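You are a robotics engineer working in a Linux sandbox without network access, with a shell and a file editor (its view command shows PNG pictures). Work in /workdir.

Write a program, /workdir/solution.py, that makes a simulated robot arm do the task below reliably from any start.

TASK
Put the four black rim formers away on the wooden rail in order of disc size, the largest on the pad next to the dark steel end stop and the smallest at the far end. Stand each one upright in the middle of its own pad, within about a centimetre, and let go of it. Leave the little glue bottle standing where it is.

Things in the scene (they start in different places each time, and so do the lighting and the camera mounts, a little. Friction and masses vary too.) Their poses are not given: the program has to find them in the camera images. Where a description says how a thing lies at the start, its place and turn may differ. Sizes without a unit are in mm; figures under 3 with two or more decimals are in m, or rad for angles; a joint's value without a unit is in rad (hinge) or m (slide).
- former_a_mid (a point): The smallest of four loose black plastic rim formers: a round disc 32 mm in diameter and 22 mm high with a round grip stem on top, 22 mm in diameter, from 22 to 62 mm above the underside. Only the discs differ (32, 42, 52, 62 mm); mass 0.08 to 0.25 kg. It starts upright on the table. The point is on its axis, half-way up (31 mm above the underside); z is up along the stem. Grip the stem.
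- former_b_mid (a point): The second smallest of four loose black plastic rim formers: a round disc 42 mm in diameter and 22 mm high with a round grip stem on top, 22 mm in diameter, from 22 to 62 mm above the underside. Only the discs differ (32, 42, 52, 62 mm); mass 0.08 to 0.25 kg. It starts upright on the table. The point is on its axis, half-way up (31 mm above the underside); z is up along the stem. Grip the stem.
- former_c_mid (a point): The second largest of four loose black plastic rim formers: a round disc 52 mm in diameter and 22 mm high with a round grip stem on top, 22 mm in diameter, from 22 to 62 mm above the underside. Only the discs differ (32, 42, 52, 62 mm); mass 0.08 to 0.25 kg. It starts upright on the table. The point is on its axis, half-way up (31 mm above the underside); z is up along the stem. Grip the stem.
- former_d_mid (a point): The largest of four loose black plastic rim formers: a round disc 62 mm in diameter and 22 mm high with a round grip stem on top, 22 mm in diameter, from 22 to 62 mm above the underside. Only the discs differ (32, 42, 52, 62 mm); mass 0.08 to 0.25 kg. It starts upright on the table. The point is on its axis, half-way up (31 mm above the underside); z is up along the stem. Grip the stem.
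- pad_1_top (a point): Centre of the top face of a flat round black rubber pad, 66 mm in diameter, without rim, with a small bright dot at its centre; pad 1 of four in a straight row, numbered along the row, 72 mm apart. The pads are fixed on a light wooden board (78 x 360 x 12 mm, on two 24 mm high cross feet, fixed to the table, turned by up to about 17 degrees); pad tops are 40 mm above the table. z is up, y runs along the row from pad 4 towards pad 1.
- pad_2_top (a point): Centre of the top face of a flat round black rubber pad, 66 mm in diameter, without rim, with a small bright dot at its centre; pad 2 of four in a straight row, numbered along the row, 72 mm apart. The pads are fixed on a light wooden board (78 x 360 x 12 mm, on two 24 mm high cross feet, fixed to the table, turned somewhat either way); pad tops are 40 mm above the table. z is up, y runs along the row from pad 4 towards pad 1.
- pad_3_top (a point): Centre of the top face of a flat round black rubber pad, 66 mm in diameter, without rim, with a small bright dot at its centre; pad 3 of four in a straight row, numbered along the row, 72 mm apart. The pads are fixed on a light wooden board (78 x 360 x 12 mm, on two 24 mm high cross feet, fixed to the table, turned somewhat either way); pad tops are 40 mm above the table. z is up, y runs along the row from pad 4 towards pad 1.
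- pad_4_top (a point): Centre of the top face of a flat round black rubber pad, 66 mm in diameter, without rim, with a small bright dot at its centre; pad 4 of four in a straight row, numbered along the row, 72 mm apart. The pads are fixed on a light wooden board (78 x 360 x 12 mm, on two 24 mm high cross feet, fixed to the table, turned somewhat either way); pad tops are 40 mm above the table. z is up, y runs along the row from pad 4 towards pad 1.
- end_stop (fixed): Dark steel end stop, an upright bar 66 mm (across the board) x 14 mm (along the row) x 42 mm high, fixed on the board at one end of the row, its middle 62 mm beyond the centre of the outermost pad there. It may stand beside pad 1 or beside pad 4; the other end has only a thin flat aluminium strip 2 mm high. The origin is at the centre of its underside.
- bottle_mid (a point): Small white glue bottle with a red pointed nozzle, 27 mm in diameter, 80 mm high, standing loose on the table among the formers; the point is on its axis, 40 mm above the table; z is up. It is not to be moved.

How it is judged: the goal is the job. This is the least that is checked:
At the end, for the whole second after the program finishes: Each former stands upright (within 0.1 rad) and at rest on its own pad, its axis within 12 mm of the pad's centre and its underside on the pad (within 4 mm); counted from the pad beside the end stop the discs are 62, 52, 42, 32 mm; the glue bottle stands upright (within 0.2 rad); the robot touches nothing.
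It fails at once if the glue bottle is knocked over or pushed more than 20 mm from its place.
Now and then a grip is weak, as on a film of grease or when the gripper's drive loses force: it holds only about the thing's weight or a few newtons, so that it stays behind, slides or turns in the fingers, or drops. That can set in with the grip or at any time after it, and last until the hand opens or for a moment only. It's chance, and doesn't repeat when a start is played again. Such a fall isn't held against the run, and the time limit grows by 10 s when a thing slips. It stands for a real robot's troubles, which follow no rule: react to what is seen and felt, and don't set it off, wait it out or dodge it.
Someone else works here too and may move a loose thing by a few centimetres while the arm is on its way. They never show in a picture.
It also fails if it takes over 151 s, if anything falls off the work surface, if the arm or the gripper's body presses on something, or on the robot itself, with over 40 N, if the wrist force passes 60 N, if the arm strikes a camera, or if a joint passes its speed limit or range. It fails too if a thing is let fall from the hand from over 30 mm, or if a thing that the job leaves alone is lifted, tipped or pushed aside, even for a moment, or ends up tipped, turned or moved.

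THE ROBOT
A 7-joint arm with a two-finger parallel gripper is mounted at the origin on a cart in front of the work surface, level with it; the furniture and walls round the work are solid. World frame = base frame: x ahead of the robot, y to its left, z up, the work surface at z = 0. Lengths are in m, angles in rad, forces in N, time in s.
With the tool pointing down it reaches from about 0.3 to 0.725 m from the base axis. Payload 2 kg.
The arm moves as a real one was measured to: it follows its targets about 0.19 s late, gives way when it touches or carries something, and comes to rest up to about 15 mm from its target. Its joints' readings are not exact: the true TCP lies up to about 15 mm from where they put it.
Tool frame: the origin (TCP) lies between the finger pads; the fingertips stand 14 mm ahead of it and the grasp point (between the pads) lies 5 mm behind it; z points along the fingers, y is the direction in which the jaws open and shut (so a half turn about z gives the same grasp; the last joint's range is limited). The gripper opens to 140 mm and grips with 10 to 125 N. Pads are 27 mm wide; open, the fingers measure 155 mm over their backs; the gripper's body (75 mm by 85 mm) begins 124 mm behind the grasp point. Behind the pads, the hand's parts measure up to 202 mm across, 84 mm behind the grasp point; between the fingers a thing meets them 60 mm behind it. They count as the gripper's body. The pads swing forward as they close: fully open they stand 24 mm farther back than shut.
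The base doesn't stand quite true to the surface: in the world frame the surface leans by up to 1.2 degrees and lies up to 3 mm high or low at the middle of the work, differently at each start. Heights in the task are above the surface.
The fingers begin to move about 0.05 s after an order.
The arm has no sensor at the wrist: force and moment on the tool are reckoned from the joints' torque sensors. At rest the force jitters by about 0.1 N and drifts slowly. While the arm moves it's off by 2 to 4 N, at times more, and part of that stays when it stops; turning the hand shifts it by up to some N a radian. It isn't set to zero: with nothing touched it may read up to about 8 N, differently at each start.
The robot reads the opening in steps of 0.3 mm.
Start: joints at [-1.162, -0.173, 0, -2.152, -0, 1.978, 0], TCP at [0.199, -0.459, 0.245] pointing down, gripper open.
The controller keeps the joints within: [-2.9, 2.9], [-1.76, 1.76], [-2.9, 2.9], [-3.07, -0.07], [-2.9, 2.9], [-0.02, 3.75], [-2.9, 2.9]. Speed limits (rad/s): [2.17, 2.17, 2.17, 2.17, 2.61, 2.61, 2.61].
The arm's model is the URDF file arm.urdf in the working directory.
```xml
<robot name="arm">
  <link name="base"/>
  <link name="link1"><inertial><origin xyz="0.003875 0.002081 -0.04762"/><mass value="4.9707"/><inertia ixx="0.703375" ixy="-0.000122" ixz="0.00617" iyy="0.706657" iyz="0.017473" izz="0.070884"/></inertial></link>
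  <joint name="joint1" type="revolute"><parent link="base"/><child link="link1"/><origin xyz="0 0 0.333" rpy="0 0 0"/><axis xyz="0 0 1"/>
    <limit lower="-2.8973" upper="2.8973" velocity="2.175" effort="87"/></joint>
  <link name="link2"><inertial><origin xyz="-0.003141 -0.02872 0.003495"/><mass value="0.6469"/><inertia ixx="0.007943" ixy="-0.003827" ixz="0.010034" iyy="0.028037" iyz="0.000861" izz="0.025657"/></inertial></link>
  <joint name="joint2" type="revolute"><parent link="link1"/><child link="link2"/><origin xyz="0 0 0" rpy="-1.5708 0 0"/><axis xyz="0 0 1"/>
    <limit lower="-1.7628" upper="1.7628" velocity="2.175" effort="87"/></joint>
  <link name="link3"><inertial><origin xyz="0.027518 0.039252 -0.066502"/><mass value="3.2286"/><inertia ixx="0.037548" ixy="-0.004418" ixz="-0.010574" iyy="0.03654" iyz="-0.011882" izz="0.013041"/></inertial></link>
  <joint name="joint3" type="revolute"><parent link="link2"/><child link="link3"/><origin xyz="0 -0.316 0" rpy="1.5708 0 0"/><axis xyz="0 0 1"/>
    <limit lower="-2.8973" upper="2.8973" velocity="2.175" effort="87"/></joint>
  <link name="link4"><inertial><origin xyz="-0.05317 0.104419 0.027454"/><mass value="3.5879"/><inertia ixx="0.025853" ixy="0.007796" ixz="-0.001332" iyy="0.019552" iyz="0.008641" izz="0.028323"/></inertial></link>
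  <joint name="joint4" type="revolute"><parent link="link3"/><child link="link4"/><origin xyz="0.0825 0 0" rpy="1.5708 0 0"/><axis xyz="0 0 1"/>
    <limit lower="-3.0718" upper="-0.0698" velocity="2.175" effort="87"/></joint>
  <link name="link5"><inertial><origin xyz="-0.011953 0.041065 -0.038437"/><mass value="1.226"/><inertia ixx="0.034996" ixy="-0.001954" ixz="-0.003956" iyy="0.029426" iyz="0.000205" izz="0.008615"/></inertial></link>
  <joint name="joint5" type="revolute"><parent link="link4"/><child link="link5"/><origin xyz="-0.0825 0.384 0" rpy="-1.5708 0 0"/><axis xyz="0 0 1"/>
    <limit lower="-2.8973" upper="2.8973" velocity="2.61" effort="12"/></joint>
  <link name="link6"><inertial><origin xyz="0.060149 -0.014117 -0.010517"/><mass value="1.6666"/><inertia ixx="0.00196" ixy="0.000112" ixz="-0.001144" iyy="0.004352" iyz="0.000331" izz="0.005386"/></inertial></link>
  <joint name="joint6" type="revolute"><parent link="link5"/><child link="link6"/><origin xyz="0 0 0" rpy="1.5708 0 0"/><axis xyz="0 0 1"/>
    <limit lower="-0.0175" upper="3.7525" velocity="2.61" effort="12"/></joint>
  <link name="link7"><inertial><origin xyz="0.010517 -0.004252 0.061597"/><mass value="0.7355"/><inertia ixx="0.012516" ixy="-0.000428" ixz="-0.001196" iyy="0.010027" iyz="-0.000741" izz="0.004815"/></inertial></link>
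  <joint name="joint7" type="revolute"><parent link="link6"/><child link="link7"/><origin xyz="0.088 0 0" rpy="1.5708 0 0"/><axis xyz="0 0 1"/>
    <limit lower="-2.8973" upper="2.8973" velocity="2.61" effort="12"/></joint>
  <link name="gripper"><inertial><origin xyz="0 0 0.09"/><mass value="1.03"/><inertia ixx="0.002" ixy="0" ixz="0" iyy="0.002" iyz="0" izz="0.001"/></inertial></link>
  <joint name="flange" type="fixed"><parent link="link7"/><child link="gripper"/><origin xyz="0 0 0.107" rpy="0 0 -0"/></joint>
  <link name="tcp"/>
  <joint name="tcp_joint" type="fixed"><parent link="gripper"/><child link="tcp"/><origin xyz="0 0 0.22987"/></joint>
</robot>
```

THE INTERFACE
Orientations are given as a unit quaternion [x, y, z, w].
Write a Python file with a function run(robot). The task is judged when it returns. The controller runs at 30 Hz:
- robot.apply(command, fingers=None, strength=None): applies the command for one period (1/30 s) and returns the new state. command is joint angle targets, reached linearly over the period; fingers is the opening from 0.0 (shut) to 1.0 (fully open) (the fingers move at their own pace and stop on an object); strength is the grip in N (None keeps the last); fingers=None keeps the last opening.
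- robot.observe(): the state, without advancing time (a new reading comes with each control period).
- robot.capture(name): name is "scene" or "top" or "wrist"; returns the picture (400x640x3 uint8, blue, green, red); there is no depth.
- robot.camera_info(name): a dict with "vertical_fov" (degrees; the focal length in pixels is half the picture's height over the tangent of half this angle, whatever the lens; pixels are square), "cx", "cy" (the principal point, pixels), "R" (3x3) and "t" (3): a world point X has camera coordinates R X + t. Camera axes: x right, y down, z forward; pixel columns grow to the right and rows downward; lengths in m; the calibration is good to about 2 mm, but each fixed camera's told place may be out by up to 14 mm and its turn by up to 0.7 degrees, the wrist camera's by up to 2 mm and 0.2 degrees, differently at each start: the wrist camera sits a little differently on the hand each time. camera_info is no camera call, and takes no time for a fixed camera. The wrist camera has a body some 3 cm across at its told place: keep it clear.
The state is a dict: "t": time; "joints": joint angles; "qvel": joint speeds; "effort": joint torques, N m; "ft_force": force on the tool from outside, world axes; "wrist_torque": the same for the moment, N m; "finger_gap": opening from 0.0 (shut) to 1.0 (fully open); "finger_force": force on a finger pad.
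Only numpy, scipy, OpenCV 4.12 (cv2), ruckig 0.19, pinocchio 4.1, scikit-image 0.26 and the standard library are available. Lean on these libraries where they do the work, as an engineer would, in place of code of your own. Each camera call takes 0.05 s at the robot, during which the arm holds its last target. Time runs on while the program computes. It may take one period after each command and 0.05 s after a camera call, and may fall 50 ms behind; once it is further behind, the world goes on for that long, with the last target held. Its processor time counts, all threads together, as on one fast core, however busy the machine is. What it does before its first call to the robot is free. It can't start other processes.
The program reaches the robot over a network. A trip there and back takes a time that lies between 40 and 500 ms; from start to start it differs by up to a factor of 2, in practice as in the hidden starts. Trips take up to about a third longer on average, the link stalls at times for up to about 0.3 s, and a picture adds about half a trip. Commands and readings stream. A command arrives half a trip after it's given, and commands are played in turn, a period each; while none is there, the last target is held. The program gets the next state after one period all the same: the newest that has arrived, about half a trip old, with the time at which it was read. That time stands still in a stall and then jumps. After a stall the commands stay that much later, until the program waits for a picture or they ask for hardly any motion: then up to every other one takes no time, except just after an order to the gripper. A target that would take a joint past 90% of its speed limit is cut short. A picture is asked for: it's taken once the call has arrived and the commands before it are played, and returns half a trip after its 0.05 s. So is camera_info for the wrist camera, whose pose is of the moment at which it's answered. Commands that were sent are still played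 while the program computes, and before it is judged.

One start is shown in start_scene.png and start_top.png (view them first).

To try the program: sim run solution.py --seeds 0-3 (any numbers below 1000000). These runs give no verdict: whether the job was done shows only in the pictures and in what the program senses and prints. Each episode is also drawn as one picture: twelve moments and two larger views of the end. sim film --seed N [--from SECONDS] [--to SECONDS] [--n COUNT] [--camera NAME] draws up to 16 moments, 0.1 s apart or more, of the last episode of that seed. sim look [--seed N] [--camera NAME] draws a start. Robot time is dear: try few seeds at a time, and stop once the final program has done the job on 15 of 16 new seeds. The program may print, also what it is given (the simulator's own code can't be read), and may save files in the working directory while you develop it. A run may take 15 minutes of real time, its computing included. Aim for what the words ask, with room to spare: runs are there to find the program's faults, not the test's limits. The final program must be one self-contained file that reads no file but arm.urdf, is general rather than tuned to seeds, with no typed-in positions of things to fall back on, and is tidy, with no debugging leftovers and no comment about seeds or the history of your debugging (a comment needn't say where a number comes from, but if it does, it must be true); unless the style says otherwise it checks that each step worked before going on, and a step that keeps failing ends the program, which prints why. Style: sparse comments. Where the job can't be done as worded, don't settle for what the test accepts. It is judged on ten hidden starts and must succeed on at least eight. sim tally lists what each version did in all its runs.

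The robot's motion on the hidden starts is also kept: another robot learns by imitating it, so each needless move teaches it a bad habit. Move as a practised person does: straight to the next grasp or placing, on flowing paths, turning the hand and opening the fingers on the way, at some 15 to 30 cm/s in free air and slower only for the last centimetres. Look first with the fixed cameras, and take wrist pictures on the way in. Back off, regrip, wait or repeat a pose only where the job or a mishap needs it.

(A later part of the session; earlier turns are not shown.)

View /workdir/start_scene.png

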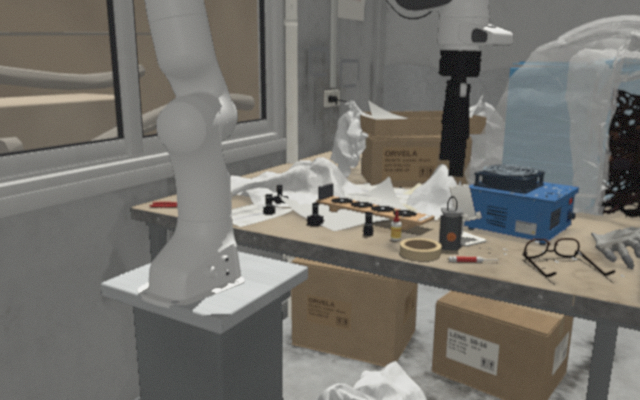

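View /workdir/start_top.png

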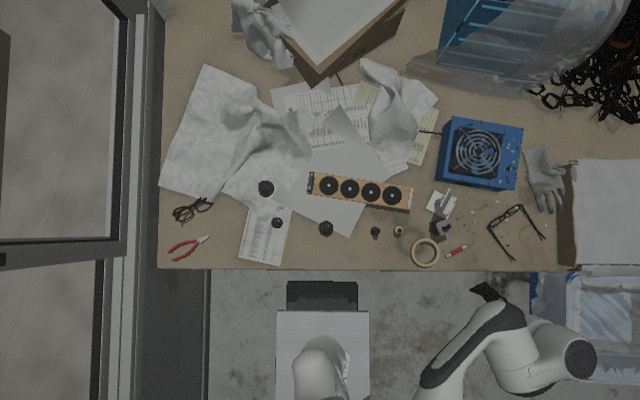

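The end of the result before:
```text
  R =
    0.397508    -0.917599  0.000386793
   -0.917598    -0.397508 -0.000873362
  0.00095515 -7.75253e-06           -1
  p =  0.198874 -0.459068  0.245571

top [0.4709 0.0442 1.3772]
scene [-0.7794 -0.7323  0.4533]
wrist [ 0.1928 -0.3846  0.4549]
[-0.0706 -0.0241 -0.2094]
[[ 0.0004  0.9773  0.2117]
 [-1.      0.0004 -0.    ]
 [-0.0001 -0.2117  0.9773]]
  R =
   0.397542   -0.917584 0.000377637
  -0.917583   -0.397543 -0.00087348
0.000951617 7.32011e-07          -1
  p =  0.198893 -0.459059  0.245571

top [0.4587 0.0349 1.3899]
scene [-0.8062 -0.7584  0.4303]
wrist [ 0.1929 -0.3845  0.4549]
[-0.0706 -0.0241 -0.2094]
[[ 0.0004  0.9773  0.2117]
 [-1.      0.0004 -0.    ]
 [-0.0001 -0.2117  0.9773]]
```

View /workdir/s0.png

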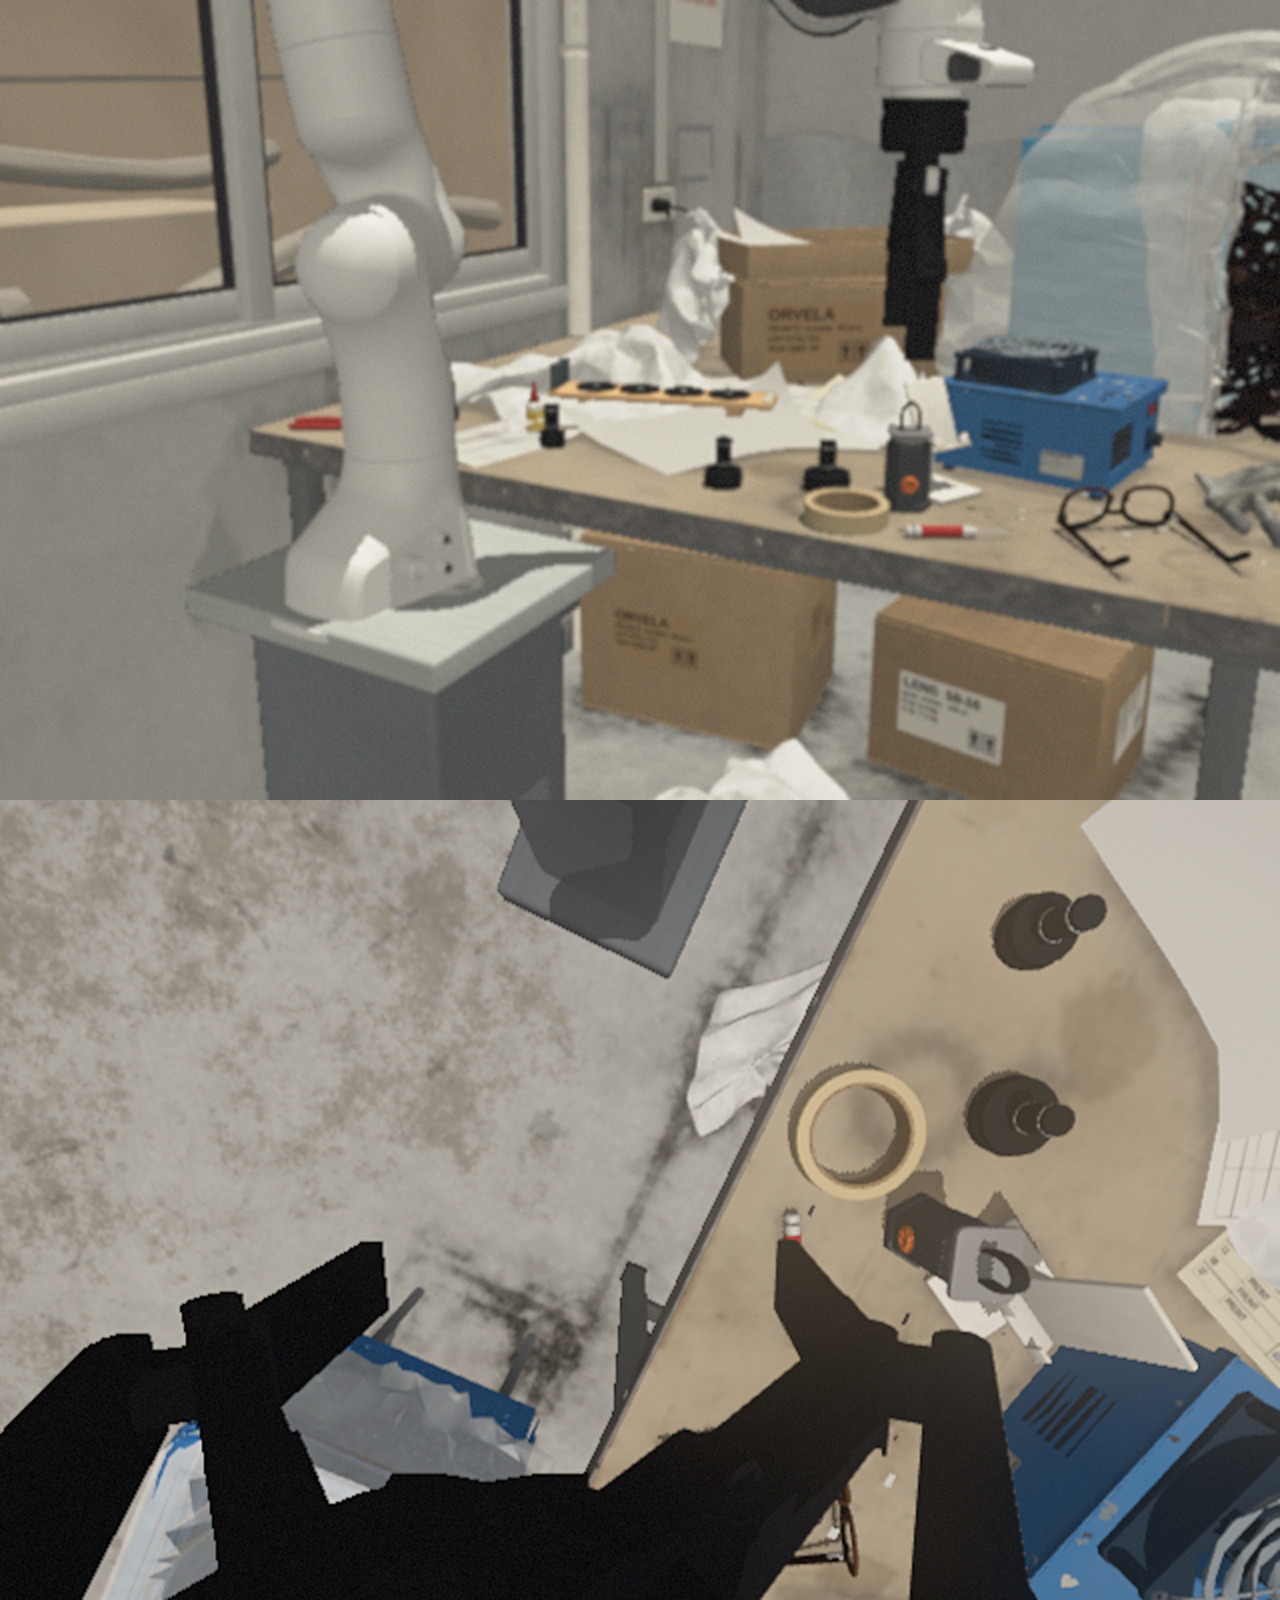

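```bash
cd /workdir; mkdir -p tops; for i in $(seq 10 39); do p=$(sim look --seed $i --camera top | awk '{print $2}'); mv $p tops/t$i.png; done; for i in 1 2 4 5 6 7 8 9; do cp pics/look_$i.png tops/u$i.png; done
cat > g2.py <<'E'
import numpy as np,pickle,glob,cv2
D=pickle.load(open('data/p_504394.pkl','rb'));im,c=D['top']
f=200/np.tan(np.radians(c['vertical_fov']/2))
def bp(u,v,z):
    o=-c['R'].T@c['t'];d=c['R'].T@np.array([(u-c['cx'])/f,(v-c['cy'])/f,1]);return o+d*(z-o[2])/d[2]
for p in [(1042-700,120,.04),(1094-700,136,.04),(1145-700,152,.04),(1196-700,167,.04),(302,189,.02),(113,266,.02),(318,282,.02),(526,261,.02),(190,309,.06),(620,290,0.05),(580,348,0)]:
    print(bp(200+p[0]/2.5-.3,120+p[1]/2.5-.3,p[2]))
E
python g2.py
```

```text
[ 0.66600591 -0.02197851  0.04      ]
[ 0.64396563 -0.09186363  0.04      ]
[ 0.62199835 -0.16019222  0.04      ]
[ 0.601447   -0.22833514  0.04      ]
[0.57449586 0.03229973 0.02      ]
[0.470423   0.28971029 0.02      ]
[0.44790134 0.01108213 0.02      ]
[ 0.47545634 -0.27077455  0.02      ]
[0.41327362 0.18031958 0.06      ]
[ 0.43642544 -0.38733192  0.05      ]
[ 0.35673509 -0.34675644  0.        ]
```

```bash
cd /workdir; cat > lib.py <<'E'
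import cv2
import numpy as np
import pinocchio as pin
from scipy.ndimage import map_coordinates, maximum_filter

cv2.setNumThreads(1)
DT = 1 / 30
RADII = (0.031, 0.026, 0.021, 0.016)
DISC_H, FORMER_H, STEM_R = 0.022, 0.062, 0.011
PAD_R, PAD_Z, PITCH = 0.033, 0.040, 0.072

class View:
    def __init__(self, image, info, R=None, t=None):
        self.image = image
        self.grey = image.max(axis=2).astype(np.float32)
        self.f = image.shape[0] / 2 / np.tan(np.radians(info["vertical_fov"]) / 2)
        self.c = np.array([info["cx"], info["cy"]])
        self.R = np.array(info["R"] if R is None else R)
        self.t = np.array(info["t"] if t is None else t)
        self.origin = -self.R.T @ self.t

    def project(self, points):
        p = np.asarray(points) @ self.R.T + self.t
        return self.f * p[..., :2] / np.maximum(p[..., 2:], 1e-3) + self.c

    def lift(self, pixel, z):
        ray = self.R.T @ np.append((np.asarray(pixel) - self.c) / self.f, 1)
        return self.origin + ray * (z - self.origin[2]) / ray[2]

    def plan(self, corner, size, cell, z, image=None):
        K = np.array([[self.f, 0, self.c[0]], [0, self.f, self.c[1]], [0, 0, 1]])
        H = K @ np.column_stack([self.R[:, 1] * cell, self.R[:, 0] * cell, self.R @ [*corner, z] + self.t])
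        return cv2.warpPerspective(self.grey if image is None else image, H, size[::-1],
                                   flags=cv2.INTER_LINEAR | cv2.WARP_INVERSE_MAP, borderMode=cv2.BORDER_REPLICATE)

    def sample(self, px):
        return map_coordinates(self.grey, [px[..., 1], px[..., 0]], order=1, mode="nearest")

def ring(r, n=24):
    a = np.arange(n) * 2 * np.pi / n
    return r * np.column_stack([np.cos(a), np.sin(a), np.zeros(n)])

def roundness(plan, r, gap):
    """per cell: how much darker a disc of r cells is than darkest sectors around"""
    n = int(r + gap + 4)
    y, x = np.mgrid[-n:n + 1, -n:n + 1]
    d = np.hypot(x, y)
    k = (d < r - gap / 2).astype(np.float32)
    inner = cv2.filter2D(plan, -1, k / k.sum())
    sm = cv2.blur(plan, (3, 3))
    pad = cv2.copyMakeBorder(sm, n, n, n, n, cv2.BORDER_REPLICATE)
    h, w = plan.shape
    around = np.sort([pad[n + i:n + i + h, n + j:n + j + w] for i, j in np.rint(ring(r + gap, 12)[:, :2]).astype(int)], axis=0)
    return around[2] - inner

CORNER, SIZE, CELL = np.array([0.27, -0.48]), (160, 320), 0.003
E
cat > t1.py <<'E'
from lib import *
import pickle,glob
info=pickle.load(open('data/p_504394.pkl','rb'))['top'][1]
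out=[]
for f in sorted(glob.glob('tops/*')):
    v=View(cv2.imread(f),info)
    P=np.log(v.plan(CORNER,SIZE,CELL,0.02)+10)
    S=np.array([roundness(P,r/CELL,2.2) for r in RADII]);s=S.max(0)
    ij=np.argwhere((s==maximum_filter(s,13))&(s>0.2))
    im=cv2.resize(v.plan(CORNER,SIZE,CELL,0.02,v.image),None,fx=1.5,fy=1.5)
    for i,j in ij: cv2.putText(im,'%d:%d'%(S[:,i,j].argmax(),s[i,j]*100),(int(j*1.5)-10,int(i*1.5)-8),0,0.35,(0,255,0))
    out.append(im)
cv2.imwrite('m.png',np.vstack([np.hstack(out[i:i+4]) for i in range(0,36,4)]))
E
python t1.py
```

View /workdir/m.png

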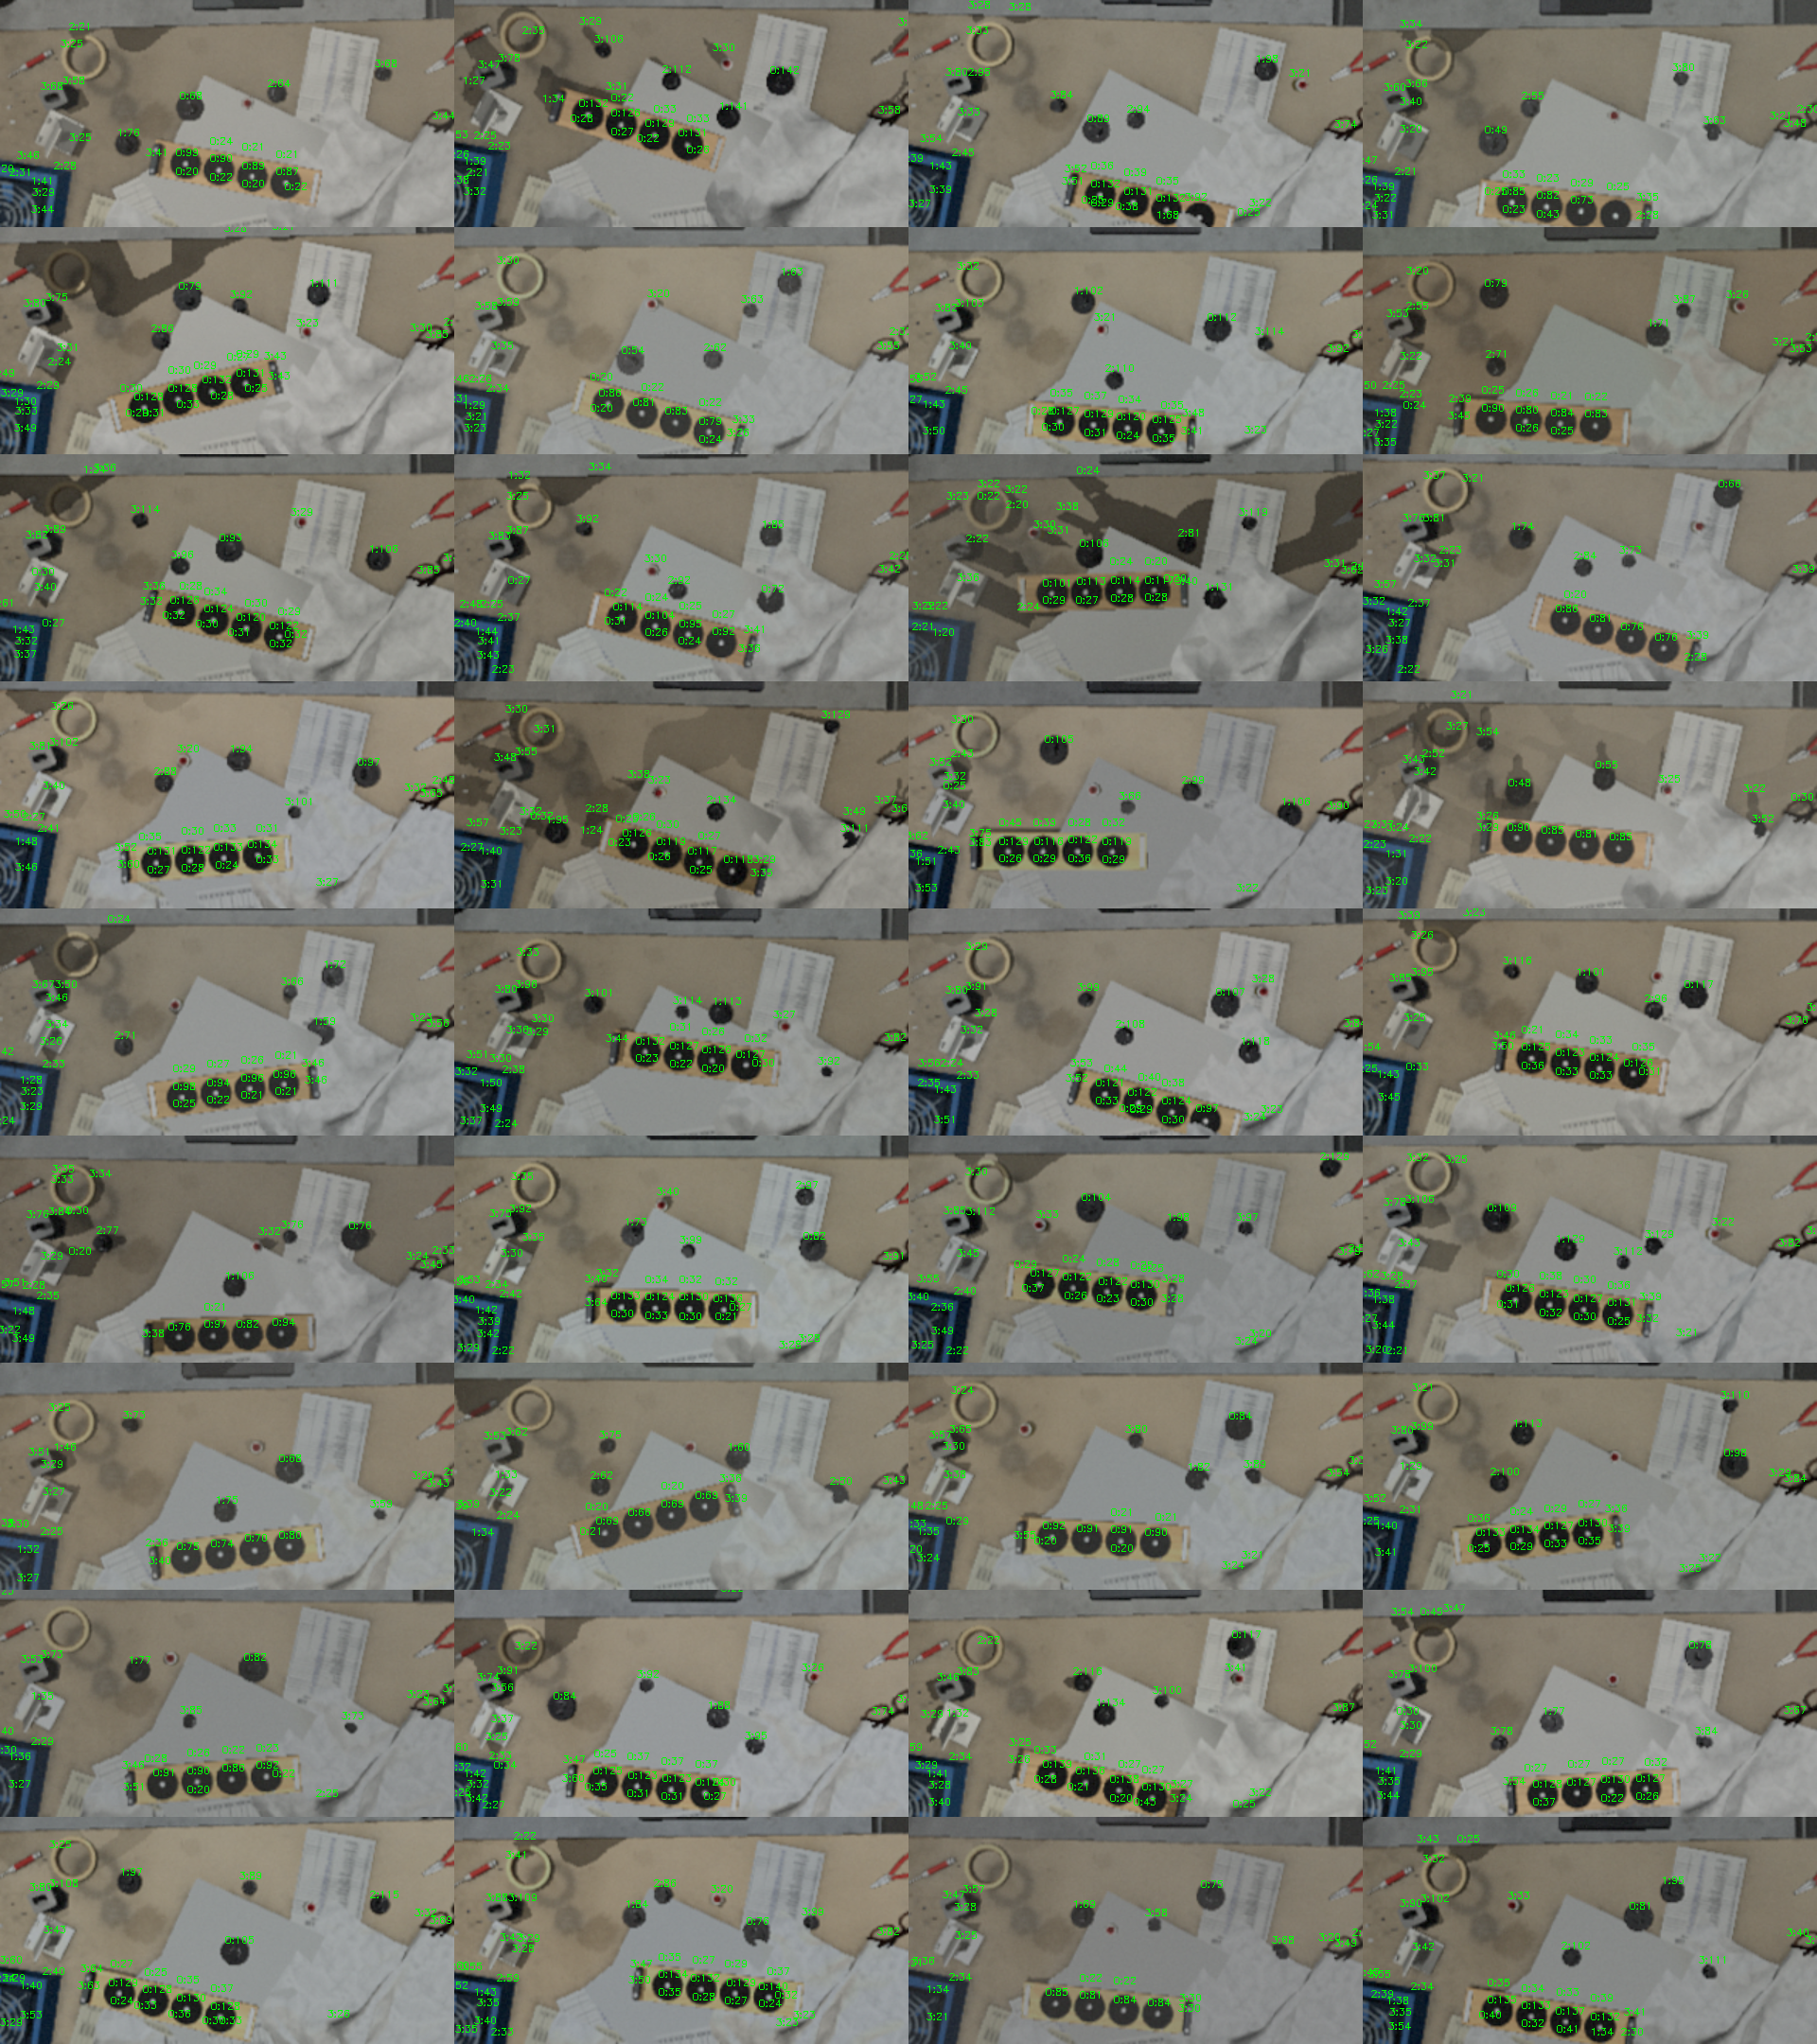

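```bash
cd /workdir; cat > explore.py <<'E'
import numpy as np, cv2, pickle, pinocchio as pin
m=pin.buildModelFromUrdf('arm.urdf');d=m.createData();F=m.getFrameId('tcp')
def fk(q):
    pin.framesForwardKinematics(m,d,q);return d.oMf[F].copy()
def down(y): c,s=np.cos(y),np.sin(y);return np.array([[c,s,0],[s,-c,0],[0,0,-1.]])
def ik(p,R,q):
    q=q.copy()
    for _ in range(6):
        T=fk(q);e=np.r_[p-T.translation,pin.log3(R@T.rotation.T)]
        J=pin.computeFrameJacobian(m,d,q,F,pin.LOCAL_WORLD_ALIGNED)
        Ji=J.T@np.linalg.inv(J@J.T+1e-5*np.eye(6));n=np.zeros(7);n[2]=-q[2]*.1
        q+=Ji@e+(np.eye(7)-Ji@J)@n
    return q
def run(robot):
    s=robot.observe();q=s['joints'].copy();log=[];pics=[]
    for n in('top','scene'): pics.append((n,robot.capture(n),robot.camera_info(n),robot.observe(),None))
    T=fk(q);p=T.translation;yaw=np.arctan2(T.rotation[1,0],T.rotation[0,0])
    W=[(.475,-.26,.13,-.5,.45),(.62,-.16,.15,-.25,.45),(.448,.011,.13,0,.45),(.644,-.09,.15,-.14,.16),(.47,.29,.13,.55,.45),(.666,-.022,.15,0,.16),(.574,.032,.13,0,.45),(.574,.032,.10,0,.45),(.62,-.16,.15,1.2,.16),(.475,-.26,.13,-.5,0)]
    for w in W:
        P=np.array(w[:3]);N=int(30*(0.6+np.linalg.norm(P-p)/.25))
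        for k in range(N+20):
            u=min(1,(k+1)/N);u=u**3*(10-15*u+6*u*u)
            q=ik(p+(P-p)*u,down(yaw+(w[3]-yaw)*u),q);s=robot.apply(q,w[4]);log.append((q.copy(),s))
        p,yaw=P,w[3]
        im=robot.capture('wrist');s=robot.observe();pics.append(('wrist',im,robot.camera_info('wrist'),s,robot.observe()))
    pickle.dump((log,pics),open('data/e0.pkl','wb'))
E
sim run explore.py --seeds 0
cat > a.py <<'E'
from explore import *
np.set_printoptions(precision=4,suppress=True,linewidth=200)
log,pics=pickle.load(open('data/e0.pkl','rb'))
for i,(q,s) in enumerate(log):
    if i%5==0 and i<330: print(i,'%.3f'%s['t'],fk(q).translation,(fk(s['joints']).translation-fk(q).translation)*1e3,s['ft_force'].round(1),'%.3f'%s['finger_gap'])
for n,im,ci,s,s2 in pics[2:]:
    q=[l[0] for l in log if l[1]['t']<s['t']][-1]
    T=fk(s2['joints']);print(s['t'],s2['t'],(s['joints']-q),(fk(s['joints']).translation-fk(q).translation)*1e3,T.rotation.T@(-ci['R'].T@ci['t']-T.translation),s['finger_gap'])
ims=[p[1] for p in pics[2:]]
cv2.imwrite('m.png',np.vstack([np.hstack(ims[i:i+3]) for i in(0,3,6)]))
E
python a.py
```

View /workdir/m.png

```text
seed 0: ran (27.65 s)
  peaks (forces smoothed over 0.04 s; joint_speed as a share of its limit): {'wrist_N': 2.33, 'joint_speed': 0.75}
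seed 0 drawn, picture: /workdir/pics/film_3_0.png
1 run
0 0.467 [ 0.1989 -0.4591  0.2456] [-0.0101 -0.0099  0.0031] [ 2.1  1.8 -3.1] 0.999
5 0.625 [ 0.2011 -0.4574  0.2446] [-2.2558 -1.6281  0.9439] [ 2.2  1.7 -3.2] 0.992
10 0.808 [ 0.211  -0.4503  0.2405] [-12.1127  -8.7375   5.0761] [ 2.2  1.8 -3.3] 0.676
15 0.967 [ 0.2312 -0.4358  0.2321] [-30.8584 -22.6021  13.4555] [ 1.7  1.2 -3.2] 0.450
20 1.133 [ 0.2614 -0.414   0.2194] [-54.1669 -38.9386  23.6426] [ 0.7  0.8 -3.2] 0.450
25 1.292 [ 0.2993 -0.3867  0.2035] [-75.0706 -53.9004  32.4718] [-0.7 -0.3 -1.1] 0.450
30 1.458 [ 0.3412 -0.3565  0.186 ] [-87.6564 -64.175   38.1229] [ 0.1  1.3 -3.2] 0.450
35 1.633 [ 0.3826 -0.3266  0.1687] [-90.2734 -65.2213  40.36  ] [-0.6  1.5 -3.3] 0.450
40 1.800 [ 0.4193 -0.3002  0.1533] [-85.9339 -60.2903  39.3981] [-1.6  1.2 -4.3] 0.450
45 1.975 [ 0.4476 -0.2798  0.1415] [-71.4893 -47.4332  33.2525] [-1.4  3.1 -3.6] 0.450
50 2.125 [ 0.4656 -0.2668  0.1339] [-58.275  -33.0498  24.4333] [-4.6  2.1 -6.4] 0.450
55 2.308 [ 0.4737 -0.261   0.1306] [-36.1665 -12.3007  12.3979] [-5.1  3.  -3.5] 0.450
60 2.475 [ 0.475 -0.26   0.13 ] [-18.4252   0.5932   4.712 ] [-4.9  1.6 -4.6] 0.450
65 2.633 [ 0.475 -0.26   0.13 ] [-9.1421  5.6399  0.4366] [-3.7  1.1 -4.3] 0.450
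70 2.800 [ 0.475 -0.26   0.13 ] [-6.4246  5.4428 -0.9491] [-4.3  1.3 -4.4] 0.450
75 2.967 [ 0.475 -0.26   0.13 ] [-6.3321  3.9273 -0.6402] [-3.7  1.9 -4.4] 0.450
80 3.142 [ 0.475 -0.26   0.13 ] [-6.308   3.5466 -0.468 ] [-3.2  2.1 -4.8] 0.450
85 3.700 [ 0.4775 -0.2583  0.1303] [-8.6949  2.03   -0.8146] [-3.4  2.  -4.7] 0.450
90 3.867 [ 0.491  -0.249   0.1322] [-22.1557  -7.2509  -2.658 ] [-3.6  1.9 -4.7] 0.450
95 4.042 [ 0.5172 -0.2309  0.1358] [-45.5603 -23.6541  -5.4499] [-5.2  1.6 -4.8] 0.450
100 4.192 [ 0.551  -0.2076  0.1405] [-67.7904 -40.1914  -7.7924] [-6.   1.4 -5. ] 0.450
105 4.367 [ 0.5839 -0.1849  0.145 ] [-73.1827 -45.5277  -7.8803] [-7.5 -0.7 -7. ] 0.450
110 4.533 [ 0.6078 -0.1684  0.1483] [-64.3282 -37.3952  -5.8901] [-6.2 -0.6 -3.1] 0.450
115 4.692 [ 0.6187 -0.1609  0.1498] [-44.142  -21.6008  -2.8184] [-7.   0.7 -3.8] 0.450
120 4.867 [ 0.62 -0.16  0.15] [-18.8024  -3.7194  -0.678 ] [-6.9 -0.5 -4.6] 0.450
125 5.025 [ 0.62 -0.16  0.15] [-5.5729  3.6767 -1.1383] [-7.7  0.5 -5. ] 0.450
130 5.200 [ 0.62 -0.16  0.15] [-1.4559  3.0233 -2.3231] [-8.2  0.  -4. ] 0.450
135 5.375 [ 0.62 -0.16  0.15] [-1.2724  1.023  -2.27  ] [-7.5  0.9 -4.2] 0.450
140 5.925 [ 0.62 -0.16  0.15] [-1.1755  0.8338 -1.874 ] [-7.3  0.7 -4.5] 0.450
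145 6.100 [ 0.6171 -0.1571  0.1497] [ 1.7362 -2.0589 -1.5345] [-7.3  0.8 -4.4] 0.450
150 6.258 [ 0.605  -0.1451  0.1483] [ 13.8385 -14.0331  -0.1314] [-7.3  0.6 -4.6] 0.450
155 6.425 [ 0.5821 -0.1223  0.1456] [ 36.9383 -35.0998   2.4399] [-7.2 -0.6 -3.7] 0.450
160 6.600 [ 0.551  -0.0914  0.142 ] [ 62.5631 -56.0389   1.8294] [-4.7 -2.  -2.9] 0.450
165 6.758 [ 0.517  -0.0576  0.138 ] [ 79.3032 -69.3077   0.5008] [-5.9 -0.2 -4.3] 0.450
170 6.925 [ 0.4859 -0.0267  0.1344] [ 84.0279 -68.9865   0.8018] [-5.4 -0.  -2.8] 0.450
175 7.100 [ 0.463  -0.0039  0.1317] [ 71.7681 -54.2862   0.8479] [-6.7  0.  -3.2] 0.450
180 7.258 [0.4509 0.0081 0.1303] [ 51.2489 -36.0192  -0.1853] [-5.  -0.2 -5.1] 0.450
185 7.425 [0.448 0.011 0.13 ] [ 26.0704 -16.0954  -1.9173] [-6.4 -2.  -5.1] 0.450
190 7.583 [0.448 0.011 0.13 ] [ 9.5558 -4.349  -2.7049] [-4.6 -0.7 -4.6] 0.450
195 7.758 [0.448 0.011 0.13 ] [ 2.5645 -1.0552 -2.4174] [-3.8  0.1 -4.9] 0.450
200 7.933 [0.448 0.011 0.13 ] [ 1.7161 -2.2859 -2.279 ] [-3.5  0.6 -5. ] 0.450
205 8.100 [0.448 0.011 0.13 ] [ 1.7958 -2.8332 -2.3318] [-3.7  0.8 -4.7] 0.450
210 8.675 [0.4493 0.0103 0.1301] [ 0.5457 -1.9722 -2.4564] [-4.1  0.5 -4.4] 0.450
215 8.842 [0.46   0.0048 0.1312] [-10.21     3.5721  -3.554 ] [-4.1  0.5 -4.4] 0.245
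220 8.983 [ 0.4848 -0.008   0.1338] [-34.5357  15.9355  -5.9714] [-4.8  0.4 -4.2] 0.160
225 9.167 [ 0.5213 -0.0267  0.1375] [-66.683   31.2071  -7.6047] [-7.9  0.7 -5.1] 0.160
230 9.342 [ 0.5626 -0.0481  0.1417] [-86.3964  42.5639  -4.229 ] [-7.6  1.  -3.7] 0.160
235 9.450 [ 0.6006 -0.0677  0.1456] [-101.5798   51.1716   -3.1681] [-9.8  0.1 -4.5] 0.160
240 9.675 [ 0.6281 -0.0818  0.1484] [-76.3434  36.7487   0.6534] [-7.9 -3.  -2.5] 0.160
245 9.825 [ 0.6416 -0.0888  0.1498] [-60.6676  27.922   -0.7935] [-7.2 -1.  -3.2] 0.160
250 10.008 [ 0.644 -0.09   0.15 ] [-31.0787  12.7261   0.0191] [-8.9 -1.8 -3.8] 0.160
255 10.175 [ 0.644 -0.09   0.15 ] [-11.6414   2.8561  -0.5831] [-6.1  0.4 -3.2] 0.160
260 10.325 [ 0.644 -0.09   0.15 ] [-3.8729 -0.1101 -2.2728] [-6.6 -0.5 -3. ] 0.160
265 10.500 [ 0.644 -0.09   0.15 ] [-1.644  -0.4036 -2.8226] [-7.2  0.1 -3.2] 0.160
270 10.667 [ 0.644 -0.09   0.15 ] [-1.3529 -0.4394 -2.1302] [-6.9 -0.1 -3.3] 0.160
275 11.233 [ 0.6434 -0.0887  0.1499] [-0.6916 -1.7967 -1.8593] [-7.   0.  -3.4] 0.160
280 11.400 [ 0.6396 -0.0804  0.1495] [  3.0657 -10.0155  -1.4276] [-7.2 -0.1 -3.3] 0.424
285 11.550 [ 0.631  -0.0615  0.1485] [ 11.8122 -28.0488  -0.4458] [-6.9 -0.5 -3.4] 0.450
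290 11.725 [ 0.617  -0.031   0.1469] [ 26.4612 -51.6916   0.9771] [-5.2 -2.4 -2.9] 0.450
295 11.892 [0.5982 0.01   0.1447] [ 41.7476 -74.6661  -0.4799] [-3.6 -3.2 -4.1] 0.450
300 12.067 [0.576  0.0585 0.1422] [ 50.5914 -88.7124  -1.8924] [-5.1 -3.6 -5.2] 0.450
305 12.217 [0.5522 0.1105 0.1394] [  59.1378 -101.0486   -0.5522] [-6.7 -3.  -4.3] 0.450
310 12.392 [0.5288 0.1616 0.1368] [ 59.1609 -98.4242   0.5253] [-8.7 -3.7 -3.4] 0.450
315 12.550 [0.5078 0.2075 0.1343] [ 55.8587 -94.2651   0.9984] [-6.3 -3.1 -3.1] 0.450
320 12.725 [0.4908 0.2445 0.1324] [ 45.9684 -79.4607   0.6359] [-7.3 -4.2 -3.6] 0.450
325 12.883 [0.4789 0.2705 0.131 ] [ 35.2468 -62.2389   0.0248] [-8.  -5.  -3.1] 0.450
3.4 3.5417 [-0.0153 -0.0129  0.0156 -0.016   0.     -0.0048  0.007 ] [-6.1967  3.7452 -0.4667] [-0.0706 -0.0241 -0.2094] 0.4502142857142857
5.7583 5.8917 [-0.013  -0.0145  0.0133 -0.0296  0.      0.0284  0.0087] [-1.186   0.8523 -1.8721] [-0.0706 -0.0241 -0.2094] 0.4502142857142857
8.3917 8.5333 [-0.0183  0.0259  0.0136  0.0257  0.     -0.0194 -0.0152] [ 1.8252 -2.6417 -2.3249] [-0.0706 -0.0241 -0.2094] 0.4502142857142857
10.9333 11.0667 [ 0.0096 -0.0143 -0.0102 -0.0296  0.      0.0285  0.0077] [-1.2967 -0.4493 -1.9263] [-0.0706 -0.0241 -0.2094] 0.16028571428571428
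14.2667 14.4083 [-0.0181  0.0153  0.0135  0.0198  0.     -0.0196 -0.0079] [ 1.5249 -1.7246 -1.3969] [-0.0706 -0.0241 -0.2094] 0.4502142857142857
17.3917 17.525 [ 0.0137 -0.016  -0.0155 -0.0319  0.      0.0288 -0.0094] [-1.5878 -1.4455 -1.6551] [-0.0706 -0.0241 -0.2094] 0.16028571428571428
19.5083 19.65 [-0.0067  0.0262  0.0054  0.0306  0.     -0.0208 -0.0173] [ 3.     -0.4338 -3.377 ] [-0.0706 -0.0241 -0.2094] 0.4502142857142857
21.2917 21.4333 [-0.0067  0.004   0.0054  0.0108  0.     -0.0191 -0.0172] [-1.6458 -0.6489  0.7194] [-0.0706 -0.0241 -0.2094] 0.4502142857142857
23.7583 23.925 [ 0.0017 -0.0149 -0.003  -0.0301  0.      0.0273  0.0151] [-2.0555 -0.3841 -1.9726] [-0.0706 -0.0241 -0.2094] 0.16028571428571428
26.1583 26.2833 [ 0.0158  0.0265 -0.0154  0.0294  0.     -0.0204 -0.0165] [ 2.4427 -1.3247 -3.302 ] [-0.0706 -0.0241 -0.2094] 0.0
```

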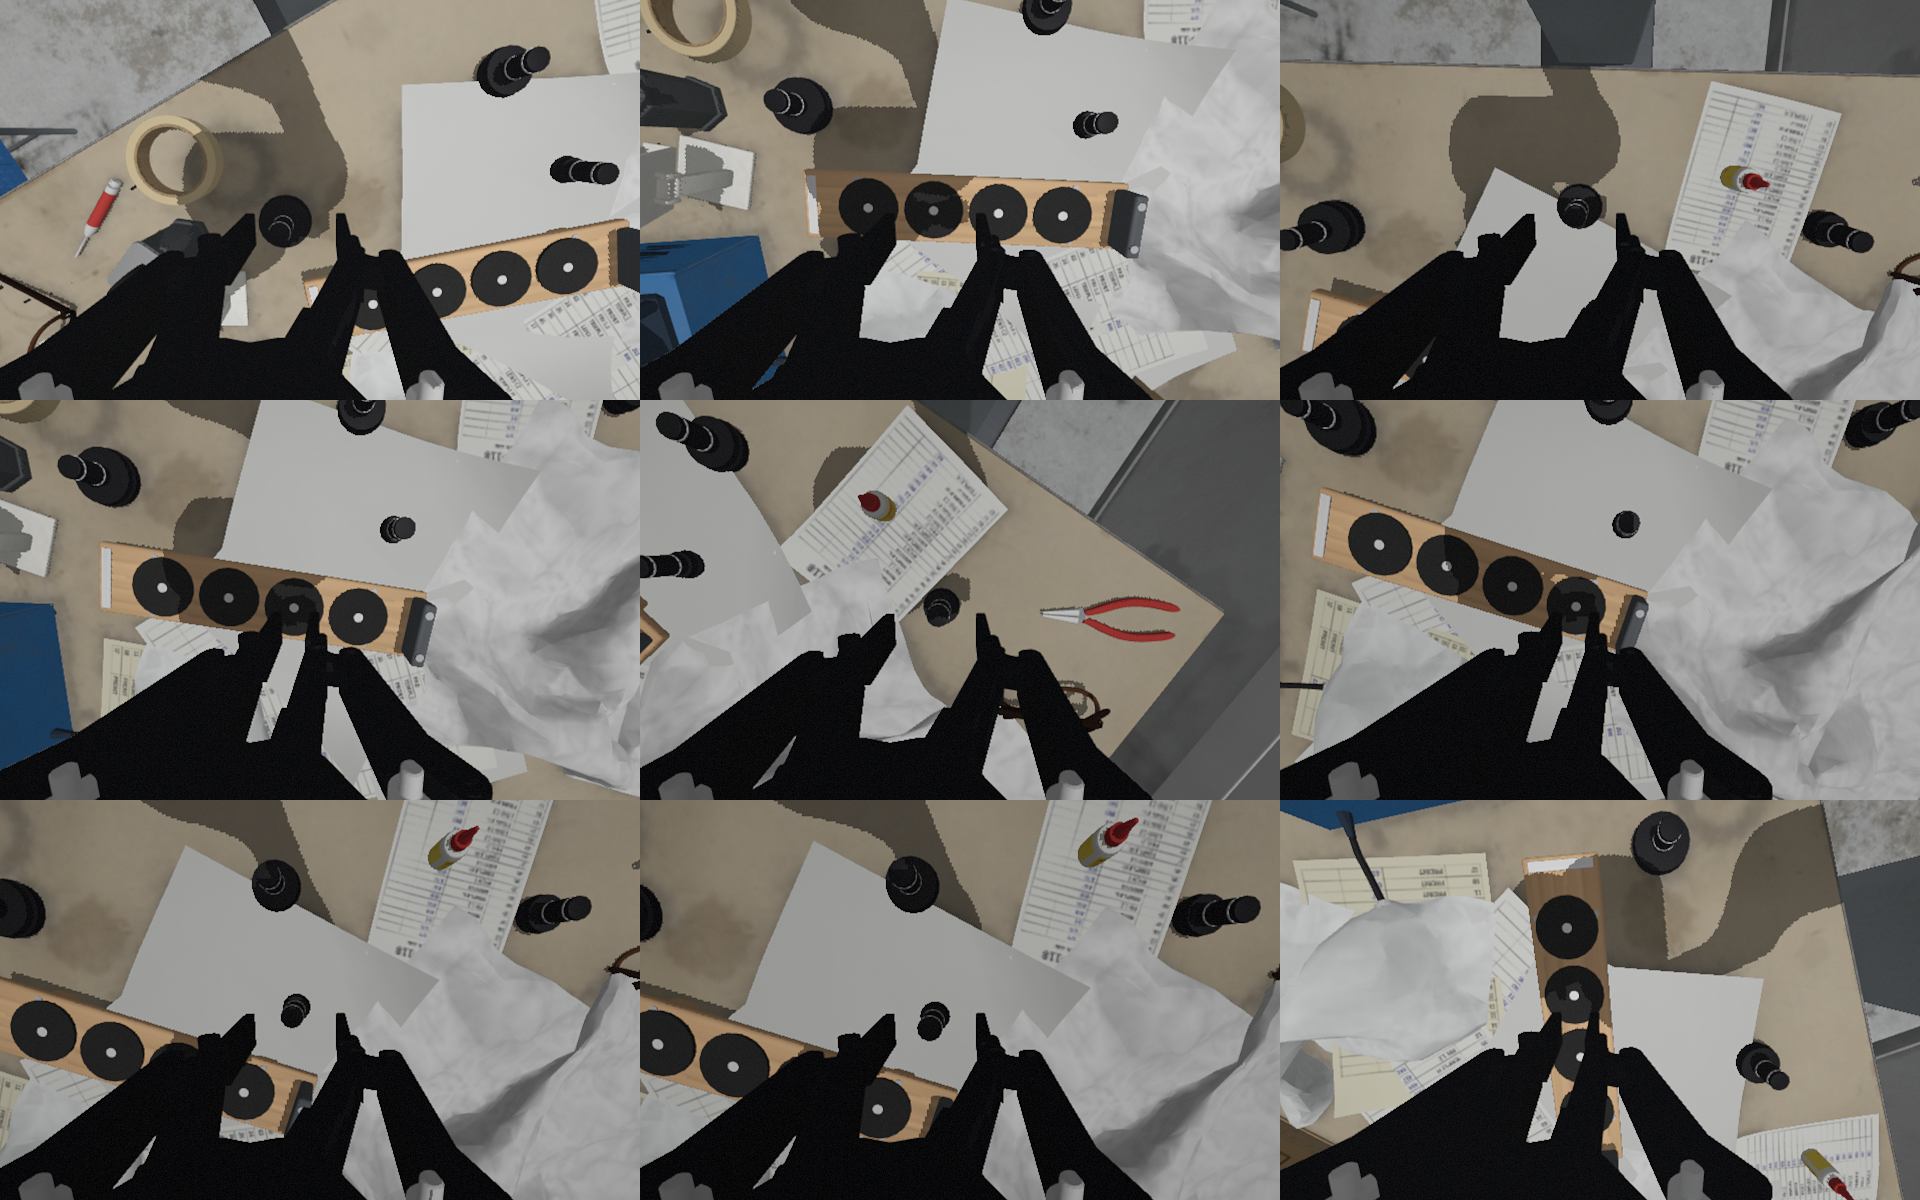

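```bash
cd /workdir; cat > b.py <<'E'
from explore import *
from lib import *
from scipy.optimize import least_squares
np.set_printoptions(precision=4,suppress=True,linewidth=200)
log,pics=pickle.load(open('data/e0.pkl','rb'))
W=pics[2:]
man={0:{0:(373,304),1:(437,292),2:(502,279),3:(568,267)},1:{0:(228,208),1:(293,210),2:(358,213),3:(422,215)},3:{0:(162,187),1:(228,197),2:(294,207),3:(358,217)},5:{0:(99,144),1:(166,165),2:(232,186),3:(296,206)},6:{0:(42,231),1:(111,252),3:(244,292)},7:{0:(17,244),1:(93,266),3:(237,309)},8:{0:(287,128),1:(294,195),2:(300,257)}}
obs=[]
for k,dd in man.items():
    v=View(W[k][1],W[k][2]);px=[]
    for j,(u,w) in dd.items():
        g=v.grey[w-7:w+8,u-7:u+8];g=np.clip((g-np.median(g))/(g.max()-np.median(g))-.3,0,.4);y,x=np.mgrid[-7:8,-7:8]
        px.append((u+(g*x).sum()/g.sum(),w+(g*y).sum()/g.sum()));obs.append((k,j,px[-1]))
    js=np.array(list(dd))-1.5
    f=lambda p:(v.project(p[:3]+np.outer(js*.072,[np.cos(p[3]),np.sin(p[3]),0]))-px).ravel()
    r=least_squares(f,[.63,-.12,.04,1.3]);print(k,r.x,r.fun.round(2))
def f(p,jo=True):
    out=[]
    for k,j,px in obs:
        q=W[k][4]['joints'];T=fk(q);c=W[k][2]
        C=T.inverse()*pin.SE3(c['R'].T,-c['R'].T@c['t'])
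        T2=fk(q+p[5:12])*C*pin.exp6(p[12:18]);X=T2.actInv(p[:3]+(j-1.5)*.072*np.array([np.cos(p[3]),np.sin(p[3]),p[4]]))
        n=X[:2]/X[2];n=n*(1+p[18]*(n@n));out+=list(n*v.f+v.c-px)
    return np.r_[np.array(out)/.3,p[5:12]/.008,p[12:15]/.0012,p[15:18]/.002,p[18]/.1,p[4]/.015]
r=least_squares(f,np.r_[.63,-.12,.04,1.3,np.zeros(15)]);print(r.x,(r.fun[:-15]*.3).round(1))
E
python b.py
```

```text
0 [ 0.637  -0.1402  0.0436  1.2709] [ 0.12 -0.03 -0.1  -0.02 -0.16  0.1   0.14 -0.05]
1 [ 0.6376 -0.1383  0.045   1.2658] [ 0.05 -0.01 -0.06  0.03 -0.03 -0.05  0.04  0.03]
3 [ 0.6378 -0.1368  0.0463  1.2666] [ 0.07 -0.   -0.07  0.01 -0.06 -0.03  0.06  0.02]
5 [ 0.6381 -0.1355  0.0474  1.2671] [-0.41  0.18  0.73 -0.29 -0.22  0.09 -0.1   0.02]
6 [ 0.6384 -0.1342  0.0481  1.2641] [-0.09 -0.02  0.13  0.03 -0.05 -0.02]
7 [ 0.6381 -0.1337  0.048   1.2638] [-0.1   0.    0.15  0.01 -0.05 -0.01]
8 [ 0.6374 -0.1373  0.0444  1.259 ] [ 0.11  0.04 -0.24 -0.09  0.12  0.05]
[ 0.6282 -0.1269  0.0361  1.2751  0.005  -0.      0.0079  0.007  -0.0075  0.0111 -0.0097 -0.0094 -0.0005 -0.0007 -0.0002  0.0001  0.0014 -0.0001  0.0011] [ 0.1  0.   0.1 -0.1  0.   0.   0.  -0.1 -0.2 -0.  -0.   0.   0.  -0.1 -0.1 -0.  -0.1 -0.1 -0.1  0.  -0.1  0.1 -0.1  0.2 -0.1 -0.1  1.  -0.4 -0.1  0.1 -0.2  0.1  0.  -0.1  0.1 -0.  -0.2 -0.1 -0.
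  0.2  0.1  0.1 -0.2  0.  -0.3 -0.1 -0.2 -0.   0.5  0.2]
```

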